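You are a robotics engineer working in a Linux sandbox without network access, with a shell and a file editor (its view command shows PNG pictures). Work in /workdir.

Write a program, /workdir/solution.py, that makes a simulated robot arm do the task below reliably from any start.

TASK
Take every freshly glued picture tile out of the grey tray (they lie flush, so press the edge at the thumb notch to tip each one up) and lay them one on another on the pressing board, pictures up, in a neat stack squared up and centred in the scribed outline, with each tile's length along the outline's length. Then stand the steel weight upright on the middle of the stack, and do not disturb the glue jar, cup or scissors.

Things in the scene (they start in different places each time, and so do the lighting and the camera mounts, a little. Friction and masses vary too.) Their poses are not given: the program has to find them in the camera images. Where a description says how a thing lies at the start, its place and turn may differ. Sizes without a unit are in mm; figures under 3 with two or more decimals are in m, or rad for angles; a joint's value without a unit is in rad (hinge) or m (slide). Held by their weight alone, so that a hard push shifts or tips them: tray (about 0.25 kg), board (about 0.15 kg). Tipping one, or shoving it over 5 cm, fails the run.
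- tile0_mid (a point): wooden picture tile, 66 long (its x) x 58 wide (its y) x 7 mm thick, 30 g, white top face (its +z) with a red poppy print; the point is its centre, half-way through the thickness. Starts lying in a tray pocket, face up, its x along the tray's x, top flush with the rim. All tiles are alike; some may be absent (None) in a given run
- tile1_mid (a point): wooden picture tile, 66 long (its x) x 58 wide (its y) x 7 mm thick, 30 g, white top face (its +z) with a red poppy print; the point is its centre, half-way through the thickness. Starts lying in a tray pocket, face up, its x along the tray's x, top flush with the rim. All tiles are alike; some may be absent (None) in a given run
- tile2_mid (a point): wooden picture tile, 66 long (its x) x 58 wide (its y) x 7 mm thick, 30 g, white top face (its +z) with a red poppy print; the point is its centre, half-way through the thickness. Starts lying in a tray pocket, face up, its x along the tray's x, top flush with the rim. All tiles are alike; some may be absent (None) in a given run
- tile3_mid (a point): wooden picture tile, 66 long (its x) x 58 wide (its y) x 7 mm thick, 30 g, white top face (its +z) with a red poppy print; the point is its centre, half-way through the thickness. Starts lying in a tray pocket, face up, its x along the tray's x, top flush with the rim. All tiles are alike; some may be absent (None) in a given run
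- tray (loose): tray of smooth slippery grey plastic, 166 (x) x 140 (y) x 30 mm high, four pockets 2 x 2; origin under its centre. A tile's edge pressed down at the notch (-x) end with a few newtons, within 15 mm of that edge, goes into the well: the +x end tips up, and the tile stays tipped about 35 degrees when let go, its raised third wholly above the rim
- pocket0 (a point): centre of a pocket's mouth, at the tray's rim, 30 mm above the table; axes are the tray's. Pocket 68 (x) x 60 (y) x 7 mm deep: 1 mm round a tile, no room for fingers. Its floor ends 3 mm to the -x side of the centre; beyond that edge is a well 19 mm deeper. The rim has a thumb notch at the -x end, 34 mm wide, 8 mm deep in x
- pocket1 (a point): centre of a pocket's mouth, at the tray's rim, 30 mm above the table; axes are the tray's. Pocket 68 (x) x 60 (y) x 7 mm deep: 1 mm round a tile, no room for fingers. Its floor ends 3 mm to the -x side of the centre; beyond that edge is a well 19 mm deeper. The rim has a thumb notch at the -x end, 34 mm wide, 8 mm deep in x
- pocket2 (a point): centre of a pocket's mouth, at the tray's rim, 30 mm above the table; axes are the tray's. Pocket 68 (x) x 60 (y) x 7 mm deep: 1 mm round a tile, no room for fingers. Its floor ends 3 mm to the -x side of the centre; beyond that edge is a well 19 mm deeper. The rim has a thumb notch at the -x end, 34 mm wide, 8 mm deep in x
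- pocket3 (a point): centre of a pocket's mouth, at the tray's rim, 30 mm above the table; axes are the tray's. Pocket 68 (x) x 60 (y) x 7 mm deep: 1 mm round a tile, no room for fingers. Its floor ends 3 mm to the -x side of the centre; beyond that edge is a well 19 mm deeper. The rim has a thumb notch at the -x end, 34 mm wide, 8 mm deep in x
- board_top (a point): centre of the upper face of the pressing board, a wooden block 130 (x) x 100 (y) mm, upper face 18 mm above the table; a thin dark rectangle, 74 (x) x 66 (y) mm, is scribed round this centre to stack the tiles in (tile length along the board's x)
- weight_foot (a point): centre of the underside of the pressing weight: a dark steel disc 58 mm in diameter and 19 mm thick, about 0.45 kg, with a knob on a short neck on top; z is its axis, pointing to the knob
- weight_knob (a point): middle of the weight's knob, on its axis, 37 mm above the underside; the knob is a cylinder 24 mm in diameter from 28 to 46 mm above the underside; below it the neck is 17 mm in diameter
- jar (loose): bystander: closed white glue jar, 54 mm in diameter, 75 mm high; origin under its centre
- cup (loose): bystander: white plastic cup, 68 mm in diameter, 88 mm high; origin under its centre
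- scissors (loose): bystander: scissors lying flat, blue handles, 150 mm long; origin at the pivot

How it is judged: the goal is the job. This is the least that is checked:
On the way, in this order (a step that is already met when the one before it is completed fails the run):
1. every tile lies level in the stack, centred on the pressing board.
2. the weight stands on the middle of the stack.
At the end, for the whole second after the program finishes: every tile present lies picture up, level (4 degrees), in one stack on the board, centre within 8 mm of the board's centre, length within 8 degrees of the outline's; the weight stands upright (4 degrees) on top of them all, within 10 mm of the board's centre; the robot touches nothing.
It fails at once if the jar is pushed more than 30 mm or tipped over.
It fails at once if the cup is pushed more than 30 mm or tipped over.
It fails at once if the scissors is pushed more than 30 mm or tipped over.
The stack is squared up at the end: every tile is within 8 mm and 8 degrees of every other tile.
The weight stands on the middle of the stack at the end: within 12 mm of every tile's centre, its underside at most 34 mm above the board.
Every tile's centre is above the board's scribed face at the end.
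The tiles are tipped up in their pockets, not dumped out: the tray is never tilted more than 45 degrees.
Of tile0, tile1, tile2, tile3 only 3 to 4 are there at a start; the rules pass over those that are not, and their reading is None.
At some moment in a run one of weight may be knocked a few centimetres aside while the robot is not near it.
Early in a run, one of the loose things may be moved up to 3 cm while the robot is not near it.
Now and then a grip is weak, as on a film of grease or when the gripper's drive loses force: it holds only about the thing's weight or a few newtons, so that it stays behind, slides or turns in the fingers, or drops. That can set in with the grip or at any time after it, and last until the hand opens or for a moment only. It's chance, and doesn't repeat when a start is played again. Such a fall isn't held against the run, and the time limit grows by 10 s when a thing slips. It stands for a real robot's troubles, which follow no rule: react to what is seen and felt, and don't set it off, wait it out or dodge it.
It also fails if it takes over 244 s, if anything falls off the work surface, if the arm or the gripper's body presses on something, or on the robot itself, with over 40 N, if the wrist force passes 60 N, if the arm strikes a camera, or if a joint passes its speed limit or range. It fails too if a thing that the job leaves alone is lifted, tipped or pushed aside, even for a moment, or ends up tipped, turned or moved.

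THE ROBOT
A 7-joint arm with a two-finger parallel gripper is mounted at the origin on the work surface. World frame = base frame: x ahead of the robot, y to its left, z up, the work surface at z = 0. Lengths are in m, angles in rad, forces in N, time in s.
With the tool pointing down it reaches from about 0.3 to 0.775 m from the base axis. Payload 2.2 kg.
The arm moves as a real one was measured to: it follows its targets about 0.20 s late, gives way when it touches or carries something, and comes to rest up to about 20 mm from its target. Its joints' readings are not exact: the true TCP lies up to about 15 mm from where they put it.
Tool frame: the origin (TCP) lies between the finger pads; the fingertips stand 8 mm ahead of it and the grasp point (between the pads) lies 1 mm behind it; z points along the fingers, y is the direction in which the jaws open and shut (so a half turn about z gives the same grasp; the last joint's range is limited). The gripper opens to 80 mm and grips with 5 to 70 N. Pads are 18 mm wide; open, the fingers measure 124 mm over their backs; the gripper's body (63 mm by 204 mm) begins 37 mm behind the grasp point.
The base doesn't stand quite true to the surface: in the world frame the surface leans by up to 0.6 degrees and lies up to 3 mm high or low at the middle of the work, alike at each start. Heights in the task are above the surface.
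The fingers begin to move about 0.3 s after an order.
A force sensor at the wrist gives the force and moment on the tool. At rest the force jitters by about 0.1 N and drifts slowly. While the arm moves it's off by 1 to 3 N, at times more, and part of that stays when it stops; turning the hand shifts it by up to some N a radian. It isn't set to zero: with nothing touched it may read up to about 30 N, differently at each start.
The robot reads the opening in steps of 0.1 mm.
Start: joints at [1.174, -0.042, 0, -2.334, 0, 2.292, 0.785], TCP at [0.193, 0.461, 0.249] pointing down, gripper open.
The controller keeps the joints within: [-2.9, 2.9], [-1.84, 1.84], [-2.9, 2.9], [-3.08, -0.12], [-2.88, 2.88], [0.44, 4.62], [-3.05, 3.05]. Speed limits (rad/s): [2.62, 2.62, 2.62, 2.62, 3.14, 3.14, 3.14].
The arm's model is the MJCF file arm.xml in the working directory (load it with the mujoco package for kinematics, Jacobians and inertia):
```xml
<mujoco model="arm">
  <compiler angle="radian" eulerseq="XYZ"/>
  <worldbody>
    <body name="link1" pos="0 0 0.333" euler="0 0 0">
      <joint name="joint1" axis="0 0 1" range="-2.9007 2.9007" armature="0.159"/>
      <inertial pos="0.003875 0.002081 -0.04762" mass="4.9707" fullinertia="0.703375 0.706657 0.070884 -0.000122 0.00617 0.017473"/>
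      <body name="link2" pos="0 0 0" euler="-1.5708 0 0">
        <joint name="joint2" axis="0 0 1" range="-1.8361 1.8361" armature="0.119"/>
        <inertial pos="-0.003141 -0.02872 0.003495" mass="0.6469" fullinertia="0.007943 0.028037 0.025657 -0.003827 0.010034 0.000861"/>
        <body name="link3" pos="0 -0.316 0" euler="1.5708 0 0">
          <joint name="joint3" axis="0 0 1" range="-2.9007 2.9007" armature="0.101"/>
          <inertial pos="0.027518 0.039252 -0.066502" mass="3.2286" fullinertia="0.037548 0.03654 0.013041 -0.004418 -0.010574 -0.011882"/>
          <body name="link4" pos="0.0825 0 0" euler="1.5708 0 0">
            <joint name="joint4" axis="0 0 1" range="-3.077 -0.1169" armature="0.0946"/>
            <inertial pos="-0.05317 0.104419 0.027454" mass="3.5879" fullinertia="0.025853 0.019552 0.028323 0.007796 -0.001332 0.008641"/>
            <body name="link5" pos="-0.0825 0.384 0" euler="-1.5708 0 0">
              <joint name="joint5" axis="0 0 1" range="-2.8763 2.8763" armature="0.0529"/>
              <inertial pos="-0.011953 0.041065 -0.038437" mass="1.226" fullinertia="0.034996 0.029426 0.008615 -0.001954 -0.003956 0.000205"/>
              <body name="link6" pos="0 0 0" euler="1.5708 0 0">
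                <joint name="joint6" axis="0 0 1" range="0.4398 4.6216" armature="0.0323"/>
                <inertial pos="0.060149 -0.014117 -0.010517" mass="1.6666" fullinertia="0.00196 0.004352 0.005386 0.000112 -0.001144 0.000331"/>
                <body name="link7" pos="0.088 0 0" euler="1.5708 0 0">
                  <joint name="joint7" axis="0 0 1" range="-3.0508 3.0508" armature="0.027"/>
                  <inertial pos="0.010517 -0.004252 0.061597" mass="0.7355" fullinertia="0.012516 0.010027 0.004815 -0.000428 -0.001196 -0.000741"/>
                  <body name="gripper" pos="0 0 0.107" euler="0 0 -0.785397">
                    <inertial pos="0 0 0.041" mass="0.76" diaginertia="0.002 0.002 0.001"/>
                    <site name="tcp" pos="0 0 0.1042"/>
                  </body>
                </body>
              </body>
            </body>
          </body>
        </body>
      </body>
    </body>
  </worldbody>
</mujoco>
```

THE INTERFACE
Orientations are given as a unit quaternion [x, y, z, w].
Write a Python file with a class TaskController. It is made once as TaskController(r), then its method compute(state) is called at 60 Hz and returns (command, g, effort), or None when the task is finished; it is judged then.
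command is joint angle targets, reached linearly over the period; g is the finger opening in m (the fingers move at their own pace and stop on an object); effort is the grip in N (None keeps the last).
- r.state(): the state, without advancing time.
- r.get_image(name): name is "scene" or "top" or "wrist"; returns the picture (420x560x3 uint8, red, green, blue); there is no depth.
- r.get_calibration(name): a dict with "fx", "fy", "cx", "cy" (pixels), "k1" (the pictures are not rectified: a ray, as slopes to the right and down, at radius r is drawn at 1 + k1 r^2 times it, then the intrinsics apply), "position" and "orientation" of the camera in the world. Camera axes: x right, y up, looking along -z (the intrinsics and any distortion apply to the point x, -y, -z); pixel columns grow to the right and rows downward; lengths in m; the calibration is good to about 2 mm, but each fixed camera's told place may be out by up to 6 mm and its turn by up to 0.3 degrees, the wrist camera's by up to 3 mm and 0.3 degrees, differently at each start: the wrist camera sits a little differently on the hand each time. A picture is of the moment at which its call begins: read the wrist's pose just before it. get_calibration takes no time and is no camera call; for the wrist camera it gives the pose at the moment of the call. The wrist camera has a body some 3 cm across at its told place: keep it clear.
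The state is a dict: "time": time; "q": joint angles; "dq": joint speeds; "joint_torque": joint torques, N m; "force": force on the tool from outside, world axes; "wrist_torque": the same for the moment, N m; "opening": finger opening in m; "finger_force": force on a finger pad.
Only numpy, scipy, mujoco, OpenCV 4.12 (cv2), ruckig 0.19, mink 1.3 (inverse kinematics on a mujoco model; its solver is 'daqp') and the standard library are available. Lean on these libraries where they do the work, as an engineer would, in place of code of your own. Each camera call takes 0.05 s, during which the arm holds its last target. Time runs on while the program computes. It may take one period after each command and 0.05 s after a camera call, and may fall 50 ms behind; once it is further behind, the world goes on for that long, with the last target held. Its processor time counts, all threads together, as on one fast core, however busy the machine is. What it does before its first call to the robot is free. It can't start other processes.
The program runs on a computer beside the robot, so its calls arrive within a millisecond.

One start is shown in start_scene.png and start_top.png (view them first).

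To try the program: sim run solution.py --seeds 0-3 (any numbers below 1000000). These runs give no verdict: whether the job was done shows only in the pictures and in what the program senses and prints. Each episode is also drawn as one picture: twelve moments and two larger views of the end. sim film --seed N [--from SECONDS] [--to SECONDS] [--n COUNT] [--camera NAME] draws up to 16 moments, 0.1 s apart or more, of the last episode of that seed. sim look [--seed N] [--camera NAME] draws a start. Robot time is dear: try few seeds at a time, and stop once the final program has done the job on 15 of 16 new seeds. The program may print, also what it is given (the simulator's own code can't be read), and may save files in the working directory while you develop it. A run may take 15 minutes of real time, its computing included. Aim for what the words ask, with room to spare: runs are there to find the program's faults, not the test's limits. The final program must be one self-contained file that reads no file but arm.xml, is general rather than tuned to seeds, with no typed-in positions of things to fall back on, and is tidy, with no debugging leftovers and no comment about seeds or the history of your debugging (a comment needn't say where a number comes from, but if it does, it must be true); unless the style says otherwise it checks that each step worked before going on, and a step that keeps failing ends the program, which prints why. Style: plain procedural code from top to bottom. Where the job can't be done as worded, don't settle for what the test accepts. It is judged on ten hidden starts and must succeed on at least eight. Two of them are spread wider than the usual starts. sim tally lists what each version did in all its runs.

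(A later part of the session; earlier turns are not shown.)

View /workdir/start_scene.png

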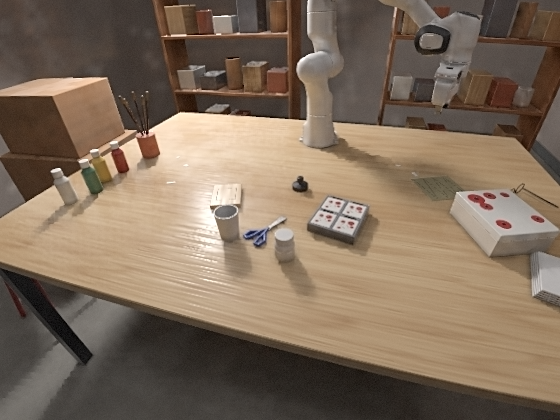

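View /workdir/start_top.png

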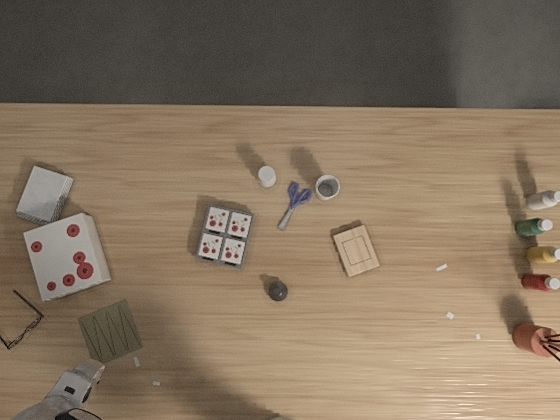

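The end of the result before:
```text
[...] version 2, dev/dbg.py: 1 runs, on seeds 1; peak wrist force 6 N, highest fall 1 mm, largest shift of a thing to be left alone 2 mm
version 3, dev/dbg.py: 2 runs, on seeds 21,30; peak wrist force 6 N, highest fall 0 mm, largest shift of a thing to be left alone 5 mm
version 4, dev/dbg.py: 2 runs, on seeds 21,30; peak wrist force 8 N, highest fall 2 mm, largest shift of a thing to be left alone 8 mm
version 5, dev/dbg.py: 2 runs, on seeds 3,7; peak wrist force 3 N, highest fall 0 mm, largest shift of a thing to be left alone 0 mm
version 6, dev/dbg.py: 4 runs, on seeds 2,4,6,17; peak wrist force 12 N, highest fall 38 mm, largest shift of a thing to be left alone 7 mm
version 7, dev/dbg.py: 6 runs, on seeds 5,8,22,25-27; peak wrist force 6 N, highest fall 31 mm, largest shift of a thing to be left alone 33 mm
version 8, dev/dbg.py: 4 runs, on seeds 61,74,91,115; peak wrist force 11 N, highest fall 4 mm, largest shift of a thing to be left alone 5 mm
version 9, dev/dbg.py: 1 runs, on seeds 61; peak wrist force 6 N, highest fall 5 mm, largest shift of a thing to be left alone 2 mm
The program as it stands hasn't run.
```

```bash
cd /workdir && sed -n 1198,1215p solution.py; cat dev/last.txt; cat dev/tail.py; cat dev/show.py; sim --help; sim tally --help; ls pics
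```

```bash
cd /workdir && python dev/show.py 61 58 80 m
```

```text
    def __init__(self, r):
        rig.robot, rig.state = r, r.state()
        rig.joints = np.array(rig.state["q"])
        rig.bias, rig.mount_error = np.zeros(7), np.zeros(3)
        rig.opening, rig.effort = OPEN, TILE_EFFORT
        rig.holding, rig.lost_at = None, None
        self.steps = job()

    def compute(self, state):
        rig.state = state
        for _ in self.steps:
            return rig.command, rig.opening, rig.effort
        return None
seed 61: ran (151.94 s, 1.31 s of it while the program computed)
  peaks (forces smoothed over 0.04 s; joint_speed as a share of its limit): {'wrist_N': 5.54, 'joint_speed': 0.64}
  printed:
      26.8 s  there is no room beside the stack for this grip
      45.0 s  slot 1 [2.5, 0.3, 1.3, -0.2, -0.3, -1.9]
      45.0 s  1 of 3 tiles stacked
      59.8 s  there is no room beside the stack for this grip
      75.8 s  there is no room beside the stack for this grip
      93.8 s  slot 2 [1.9, 0.5, 0.9, -0.2, -0.8, -2.4]
      93.8 s  2 of 3 tiles stacked
     115.0 s  there is no room beside the stack for this grip
     133.0 s  slot 3 [2.1, 0.8, 1.3, 0.4, -0.7, -2.7]
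     133.0 s  3 of 3 tiles stacked
     150.2 s  done: the weight stands on the stack
    weight err [-0.6, -1.6, 21.0] turn 0.0 min shares {'outline': 0.75, 'weight': 0.85, 'held': 0.83}
    dump 2165219 mount [ 1.3  -0.85 -1.91]
seed 61 drawn, picture: /workdir/pics/film_23_61.png
1 run


# ======== development logging
import pickle as _pk, time as _time, os as _os
_shots, _log, _moves = [], [], []
_snap, _move, _TC = snap, move, TaskController
def snap(name):
    v = _snap(name)
    _shots.append(dict(vars(v), image=v.image.astype(np.uint8), name=name, t=rig.state['time'], opening=rig.state['opening']))
    return v
_touch = touch
def touch(hand, force, speed):
    t0 = rig.state['time']
    out = yield from _touch(hand, force, speed)
    _moves.append((t0, rig.state['time'], hand, hand_now(), 'touch %s' % out, speed))
    return out
def move(hand, speed=0.35, stop=None):
    t0 = rig.state['time']
    out = yield from _move(hand, speed, stop)
    _moves.append((t0, rig.state['time'], hand, hand_now(), out, speed))
    return out
_in_slot, _held, _fo, _fw = in_slot, held_tile, fit_outline, fit_weight
def _d(T): return np.r_[T[:3,3]*1000,Rotation.from_matrix(T[:3,:3]).as_euler('ZYX',degrees=True)].round(1).tolist()
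_notes = []
def in_slot(tile, level, slack=1.0):
    if slack == 1.0: say('slot %d %s' % (level, None if tile is None else _d(relative(slot(level), tile))))
    return _in_slot(tile, level, slack)
_fe = fit_edges
def fit_edges(view, channel, guess, points, normals, freedom, reach, line_width=None):
    out = _fe(view, channel, guess, points, normals, freedom, reach, line_width)
    kind = 'outline' if line_width else 'weight' if channel == 0 else 'held' if freedom[1] < .002 else 'tile'
    _notes.append((rig.state['time'], kind, _d(out[0]), _d(relative(guess, out[0])), round(out[1], 2)))
    return out
class TaskController(_TC):
    def compute(self, state):
        try:
            out = _TC.compute(self, state)
        except Exception:
            import traceback; print(traceback.format_exc()); out = None
        _log.append(dict(state, ref=rig.joints, bias=rig.bias, g=rig.opening))
        if out is None:
            snap('top'); snap('scene')
            key = '%d' % (_time.time() * 10 % 1e7)
            print('weight err', _d(relative(scene.board, scene.weight))[:3], 'turn', _d(scene.stack_turn)[3], 'min shares', {k: float(min([n[4] for n in _notes if n[1] == k], default=-1)) for k in ('outline', 'weight', 'held')})
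            print('dump', key, 'mount', (rig.mount_error * 1e3).round(2))
            _pk.dump((_log, _shots, _moves, {k: v for k, v in vars(scene).items()} | {'notes': _notes}), open('dev/d_%s.pkl' % key, 'wb'))
        return out
import sys,pickle; sys.path.insert(0,'.')
from solution import *
np.set_printoptions(precision=1,suppress=True,linewidth=200)
def d(T): return np.r_[T[:3,3]*1000,Rotation.from_matrix(T[:3,:3]).as_euler('ZYX',degrees=True)]
def load(s):
    log,shots,moves,sc=pickle.load(open(f'dev/s{s}.pkl','rb'))
    return log,[SimpleNamespace(**dict(x,image=x['image'].astype(np.float32))) for x in shots],moves,sc
if __name__=='__main__':
    log,shots,moves,sc=load(sys.argv[1]); a,b=float(sys.argv[2]),float(sys.argv[3])
    ims=[]
    for v in shots:
        if a<=v.t<=b:
            im=v.image.astype(np.uint8)[...,::-1].copy(); cv2.putText(im,'%.1f'%v.t,(5,25),0,.9,(0,255,255),2); ims.append(cv2.resize(im,None,fx=.75,fy=.75,interpolation=cv2.INTER_AREA))
    ims=ims[:20]; ims+=[ims[0]*0]*(-len(ims)%4)
    cv2.imwrite('m.png',np.vstack([np.hstack(ims[i:i+4]) for i in range(0,len(ims),4)]))
    t=np.array([l['time'] for l in log])
    if len(sys.argv)>4:
      for t0,t1,h,n,out,sp in moves:
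        if a<=t0<=b:
            L=[l for l in log if t0<=l['time']<=t1+.2]; F=np.array([l['force'] for l in L])-L[0]['force']
            E=max(np.linalg.norm(hand_at(l['q'])[:3,3]-hand_at(l['ref'])[:3,3]) for l in L)*1e3
            print('%.1f-%.1f'%(t0,t1),d(h),'err',d(n)[:3]-d(h)[:3],'maxerr %.1f'%E,out,'F',F[np.abs(F).argmax(0),[0,1,2]],'open %.1f ff %.1f'%(L[-1]['opening']*1e3,L[-1]['finger_force']))
usage: sim [-h] {run,look,film,tally} ...

positional arguments:
  {run,look,film,tally}

options:
  -h, --help            show this help message and exit
usage: sim tally [-h] [program]

positional arguments:
  program

options:
  -h, --help  show this help message and exit
film_12_17.png
film_12_2.png
film_12_4.png
film_12_6.png
film_18_22.png
film_18_25.png
film_18_26.png
film_18_27.png
film_18_5.png
film_18_8.png
film_1_1.png
film_22_115.png
film_22_61.png
film_22_74.png
film_22_91.png
film_23_61.png
film_2_1.png
film_4_21.png
film_4_30.png
film_6_21.png
film_6_30.png
film_8_3.png
film_8_7.png
look_1.png
look_10.png
look_11.png
look_12.png
look_13.png
look_14.png
look_15.png
look_16.png
look_17.png
look_18.png
look_19.png
look_2.png
look_20.png
look_21.png
look_22.png
look_23.png
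look_24.png
look_25.png
look_26.png
look_27.png
look_28.png
look_29.png
look_3.png
look_30.png
look_31.png
look_32.png
look_33.png
look_34.png
look_35.png
look_36.png
look_37.png
look_38.png
look_39.png
look_4.png
look_40.png
look_41.png
look_5.png
look_6.png
look_7.png
look_8.png
look_9.png
part_0_1.png
```

```text
58.4-59.8 [ 595.9 -218.7   82.2    9.4    0.     0. ] err [0.3 1.2 1.8] maxerr 3.9 False F [ 2.  -0.8 -1. ] open 80.0 ff 0.0
59.8-60.9 [ 580.6 -227.4  194.6    0.     0.     0. ] err [-0.8  0.2  0.9] maxerr 2.8 False F [-1.  -1.4 -1.3] open 80.0 ff 0.0
60.9-62.7 [ 502.5 -247.1   62.9   10.2  -34.4   -3.2] err [-0.9 -0.5  1.2] maxerr 4.1 False F [-2.   1.2  1.5] open 74.0 ff 0.0
62.9-64.0 [ 580.1 -220.8   54.3    9.7  -36.2   -2.1] err [ 0.9  0.5 -0.4] maxerr 1.4 False F [-1.3  1.1 -0.8] open 74.0 ff 0.0
64.0-65.5 [ 589.5 -219.8   41.4    9.7  -36.2   -2.1] err [ 0.1  0.2 -0.3] maxerr 1.5 touch False F [-0.5 -0.5 -0.7] open 74.0 ff 0.0
66.1-67.1 [ 596.1 -218.7   77.4    9.7  -36.2   -2.1] err [-0.2 -0.   0.6] maxerr 1.5 False F [-0.5  0.9 -1.4] open 57.5 ff 30.0
67.1-68.5 [ 595.9 -218.7   62.2    9.8    0.     0. ] err [0.5 1.3 1.7] maxerr 3.7 False F [ 1.9 -0.7 -1.2] open 57.5 ff 30.0
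68.5-69.4 [ 596.4 -217.4  112.2    9.7    0.     0. ] err [-0.5 -0.6  0.8] maxerr 2.5 False F [ 1.1  0.9 -1.1] open 57.5 ff 30.0
69.4-70.8 [ 440.  -240.   112.3  -28.6   14.3    0. ] err [-0.7  0.2  1.1] maxerr 1.6 False F [-2.5 -1.4 -0.7] open 57.5 ff 30.0
70.8-71.6 [ 440.  -240.    75.3  -28.6   14.3    0. ] err [ 0.1 -0.1 -0.5] maxerr 1.6 False F [-0.7  0.7  1.1] open 57.5 ff 30.0
71.6-74.2 [ 448.8 -244.8   11.3  -28.6   14.3    0. ] err [ 0.1  0.  -0.1] maxerr 0.5 touch False F [ 0.8 -0.8 -0.8] open 57.5 ff 30.0
74.8-75.8 [ 448.8 -244.8   82.3  -28.6    0.     0. ] err [-1.1  0.5  0.8] maxerr 1.9 False F [-1.1  1.2  1.7] open 80.0 ff 0.0
75.8-77.0 [ 436.5 -243.1  194.6    0.     0.     0. ] err [-1.3  0.1  0.7] maxerr 1.9 False F [-1.   1.2 -2. ] open 80.0 ff 0.0
77.0-78.9 [ 440.7 -200.    71.8 -118.1   -1.2    0.9] err [ 0.2  0.3 -0.3] maxerr 1.9 False F [-3.9 -1.1  1. ] open 80.0 ff 0.0
78.9-79.8 [ 429.9 -230.6   54.3 -117.8   -1.     0.9] err [-0.2 -0.3 -0.2] maxerr 2.1 False F [ 0.7  1.6 -0.7] open 80.0 ff 0.0
79.8-82.3 [ 430.2 -231.7    5.1 -117.8   -1.     0.9] err [ 0. -0. -0.] maxerr 0.5 touch False F [ 0.7 -0.6  0.6] open 80.0 ff 0.0
```

View /workdir/m.png

```bash
cd /workdir && python dev/show.py 61 44 62 m; cp m.png m2.png; sim tally dev/dbg.py; cat dev/drop_tail.py
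```

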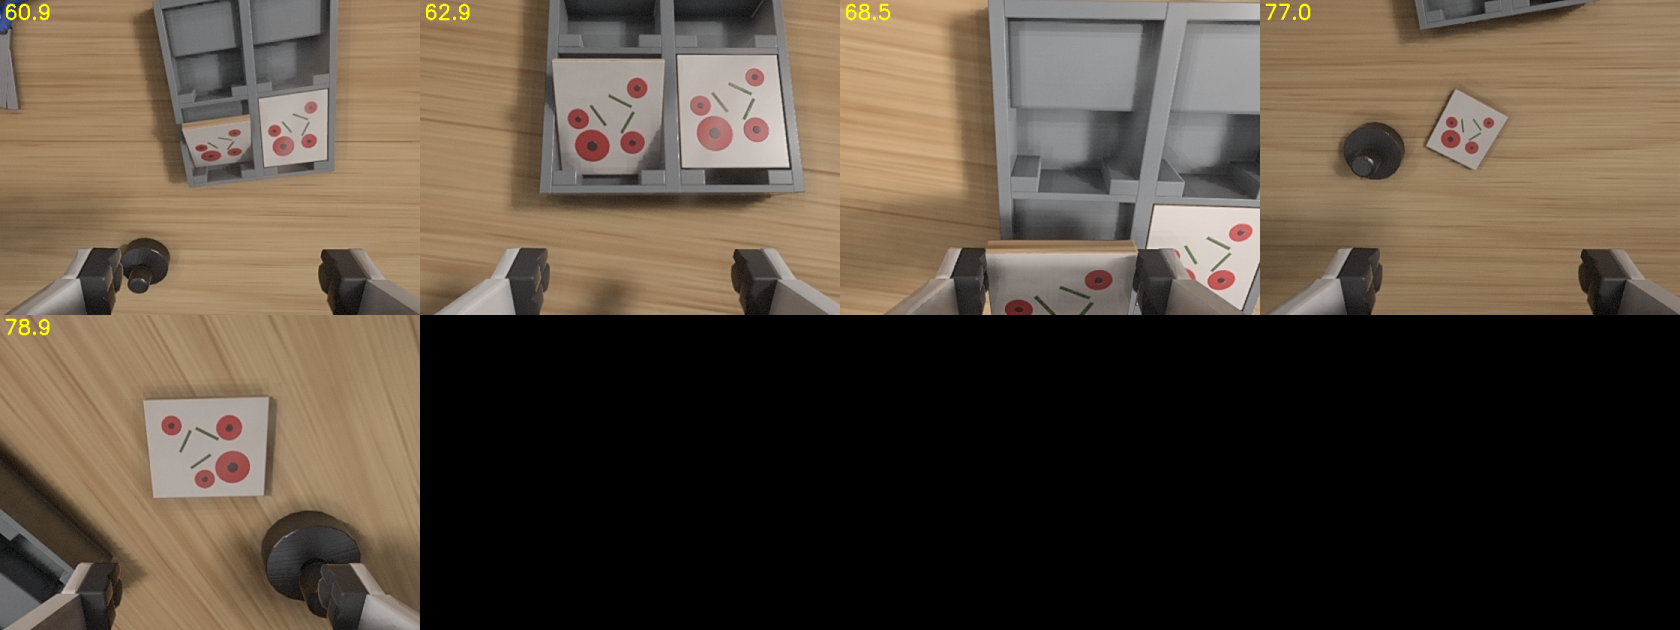

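```text
45.0-47.1 [ 595.6 -261.3  179.6    8.9   -5.7    0. ] err [-0.1 -0.6 -0.3] maxerr 2.1 False F [-1.7  2.4 -1.3] open 80.0 ff 0.0
47.1-48.5 [ 517.6 -244.7   77.9    8.3  -20.     0. ] err [-1.3  0.3  1.9] maxerr 3.2 False F [-1.9  0.9 -1.4] open 0.5 ff 0.0
48.5-49.6 [ 551.1 -227.1   43.9    8.6  -20.     0. ] err [ 0.6  0.3 -0.7] maxerr 2.2 False F [-1.  -0.7 -1. ] open 0.5 ff 0.0
49.6-51.1 [ 551.1 -227.1   17.9    8.6  -20.     0. ] err [ 0.4 -0.2  4.2] maxerr 2.5 touch True F [-2.1  1.5  5.1] open 0.5 ff 1.4
51.2-52.1 [ 547.2 -227.7   48.9    8.6  -20.     0. ] err [-0.3 -0.1  0.6] maxerr 2.4 False F [ 2.  -1.2 -3.5] open 0.5 ff 0.0
52.1-53.3 [ 504.4 -239.5   61.9    8.6  -35.     0. ] err [-0.8 -0.6  1. ] maxerr 2.2 False F [ 1.3 -0.9 -1. ] open 74.0 ff 0.0
53.4-54.5 [ 580.2 -220.9   54.3    9.5  -36.2   -2.4] err [ 1.   0.7 -0.2] maxerr 1.7 False F [-1.2  0.9  1. ] open 74.0 ff 0.0
54.5-56.0 [ 589.7 -220.    41.4    9.5  -36.2   -2.4] err [ 0.2  0.2 -0.2] maxerr 1.6 touch False F [0.6 0.3 1. ] open 74.0 ff 0.0
56.6-57.6 [ 596.2 -218.9   77.4    9.5  -36.2   -2.4] err [-0.2 -0.1  0.6] maxerr 1.6 False F [ 0.9  0.8 -1. ] open 46.0 ff 0.0
58.4-59.8 [ 595.9 -218.7   82.2    9.4    0.     0. ] err [0.3 1.2 1.8] maxerr 3.9 False F [ 2.  -0.8 -1. ] open 80.0 ff 0.0
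59.8-60.9 [ 580.6 -227.4  194.6    0.     0.     0. ] err [-0.8  0.2  0.9] maxerr 2.8 False F [-1.  -1.4 -1.3] open 80.0 ff 0.0
60.9-62.7 [ 502.5 -247.1   62.9   10.2  -34.4   -3.2] err [-0.9 -0.5  1.2] maxerr 4.1 False F [-2.   1.2  1.5] open 74.0 ff 0.0
version 1, dev/ex1.py: 1 runs, on seeds 1; peak wrist force 1 N, highest fall 0 mm, largest shift of a thing to be left alone 0 mm
version 2, dev/dbg.py: 1 runs, on seeds 1; peak wrist force 6 N, highest fall 1 mm, largest shift of a thing to be left alone 2 mm
version 3, dev/dbg.py: 2 runs, on seeds 21,30; peak wrist force 6 N, highest fall 0 mm, largest shift of a thing to be left alone 5 mm
version 4, dev/dbg.py: 2 runs, on seeds 21,30; peak wrist force 8 N, highest fall 2 mm, largest shift of a thing to be left alone 8 mm
version 5, dev/dbg.py: 2 runs, on seeds 3,7; peak wrist force 3 N, highest fall 0 mm, largest shift of a thing to be left alone 0 mm
version 6, dev/dbg.py: 4 runs, on seeds 2,4,6,17; peak wrist force 12 N, highest fall 38 mm, largest shift of a thing to be left alone 7 mm
version 7, dev/dbg.py: 6 runs, on seeds 5,8,22,25-27; peak wrist force 6 N, highest fall 31 mm, largest shift of a thing to be left alone 33 mm
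version 8, dev/dbg.py: 4 runs, on seeds 61,74,91,115; peak wrist force 11 N, highest fall 4 mm, largest shift of a thing to be left alone 5 mm
version 9, dev/dbg.py as it stands: 1 runs, on seeds 61; peak wrist force 6 N, highest fall 5 mm, largest shift of a thing to be left alone 2 mm


import random as _rnd
_grasp, _TC0 = grasp, TaskController
_drop = SimpleNamespace(at=None, n=0)
def grasp(width, effort):
    ok = yield from _grasp(width, effort)
    if ok and _drop.n < 3 and _rnd.random() < (0.45 if width > .03 else 0.7):
        _drop.at, _drop.w = rig.state['time'] + _rnd.uniform(0, 6 if width > .03 else 3.5), width + 0.003
    return ok
class TaskController(_TC0):
    def compute(self, state):
        out = _TC0.compute(self, state)
        if out is not None and _drop.at is not None:
            if state['time'] > _drop.at + 0.3 or rig.opening > _drop.w:
                _drop.at = None
            elif state['time'] > _drop.at:
                if state['time'] < _drop.at + 0.0165:
                    _drop.n += 1; say('INJECT drop at %s' % (hand_now()[:3, 3] * 1000).round())
                return out[0], _drop.w, out[2]
        return out
```

```bash
cd /workdir && cat > dev/diff.py <<'E'
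import sys; sys.path.insert(0,'dev')
from show import *
ims=[]
for s in sys.argv[1:]:
    log,shots,moves,sc=load(s)
    tops=[v for v in shots if v.name=='top']
    a,b=tops[0].image,tops[-1].image
    ga,gb=a.mean(-1),b.mean(-1)
    im=np.dstack([ga,ga,gb]).clip(0,255).astype(np.uint8)
    cv2.putText(im,s,(5,25),0,.9,(0,255,255),2); ims.append(im)
ims+=[ims[0]*0]*(-len(ims)%3)
cv2.imwrite('m.png',np.vstack([np.hstack(ims[i:i+3]) for i in range(0,len(ims),3)]))
E
python dev/diff.py 5 8 22 25 26 27
```

View /workdir/m.png

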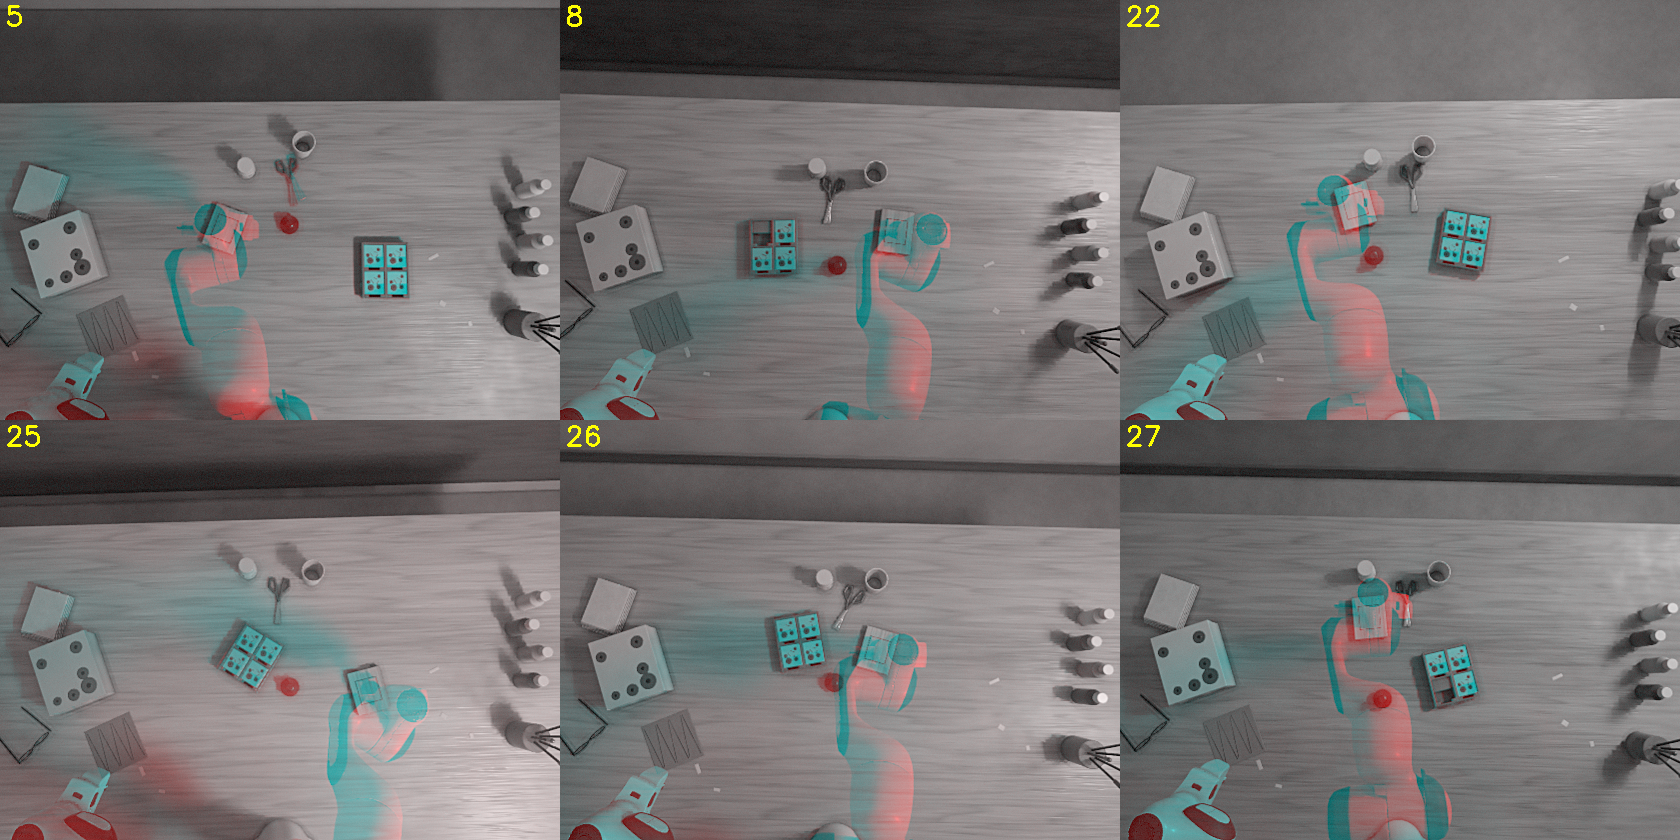

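```bash
cd /workdir && sim film --seed 5 --n 16 --camera top; python - <<'E'
import sys; sys.path.insert(0,'dev')
from show import *
for s in (1,21,30,3,7,2,4,6,17,5,8,22,25,26,27,61,74,91,115):
    log,shots,moves,sc=load(s)
    tops=[v for v in shots if v.name=='top']
    print(s, 'T',round(log[-1]['time']), 'tray',d(sc['tray']),'board',d(sc['board']))
E
```

```text
picture: /workdir/pics/part_1_5.png
1 T 95 tray [ 595.1 -141.8   31.     9.9    0.     0. ] board [602.8 271.1  15.6  -2.8  -0.   -0. ]
21 T 102 tray [511.7 191.8  31.  -22.1   0.    0. ] board [ 633.6 -213.6   19.8  -16.7   -0.    -0. ]
30 T 199 tray [555.2 175.8  30.9   8.6   0.    0. ] board [ 685.1 -209.    20.5   -2.8   -0.    -0. ]
3 T 22 tray [ 525.  -300.    32.2    4.8    0.     0. ] board [493.8 269.2  14.8 -14.8  -0.   -0. ]
7 T 23 tray [ 589.6 -274.9   33.3  -17.4    0.     0. ] board [529.  308.5  16.4  15.6  -0.   -0. ]
2 T 202 tray [544.2 155.3  33.8 -15.7   0.    0. ] board [ 459.7 -293.2   21.    16.2   -0.    -0. ]
4 T 163 tray [499.6 309.9  29.9 -11.6   0.    0. ] board [ 630.  -296.8   20.8  -14.    -0.    -0. ]
6 T 124 tray [638.1 145.   34.   -0.3   0.    0. ] board [ 651.7 -211.9   22.9   -6.8   -0.    -0. ]
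17 T 106 tray [569.7 102.6  34.5 -32.4   0.    0. ] board [ 443.6 -322.6   20.9    6.    -0.    -0. ]
5 T 203 tray [ 465.3 -329.5   35.    -0.     0.     0. ] board [600.2 151.8  20.9 -20.1  -0.   -0. ]
8 T 92 tray [546.7 182.2  32.5   4.8   0.    0. ] board [ 596.2 -198.    22.4   -4.9   -0.    -0. ]
22 T 150 tray [ 569.1 -182.6   35.    -9.     0.     0. ] board [664.8 150.1  22.7  16.6  -0.   -0. ]
25 T 135 tray [567.4  84.8  34.5 -30.2   0.    0. ] board [ 447.1 -277.5   20.9   14.4   -0.    -0. ]
26 T 146 tray [618.9 123.   34.2  12.5   0.    0. ] board [ 593.7 -122.7   22.6  -14.3   -0.    -0. ]
27 T 118 tray [ 506.9 -153.8   34.3   16.1    0.     0. ] board [691.9  80.   23.    7.7  -0.   -0. ]
61 T 150 tray [ 616.4 -253.1   35.3    8.7    0.     0. ] board [678.7 163.5  21.7  21.6  -0.   -0. ]
74 T 83 tray [466.9  91.1  32.7  25.7   0.    0. ] board [ 423.5 -150.1   19.9    5.    -0.    -0. ]
91 T 96 tray [666.5  91.   35.    5.6   0.    0. ] board [ 628.2 -241.7   23.3    6.1   -0.    -0. ]
115 T 149 tray [ 608.9 -143.2   35.5   44.     0.     0. ] board [631.4 266.4  21.9  -3.4  -0.   -0. ]
```

View /workdir/pics/part_1_5.png

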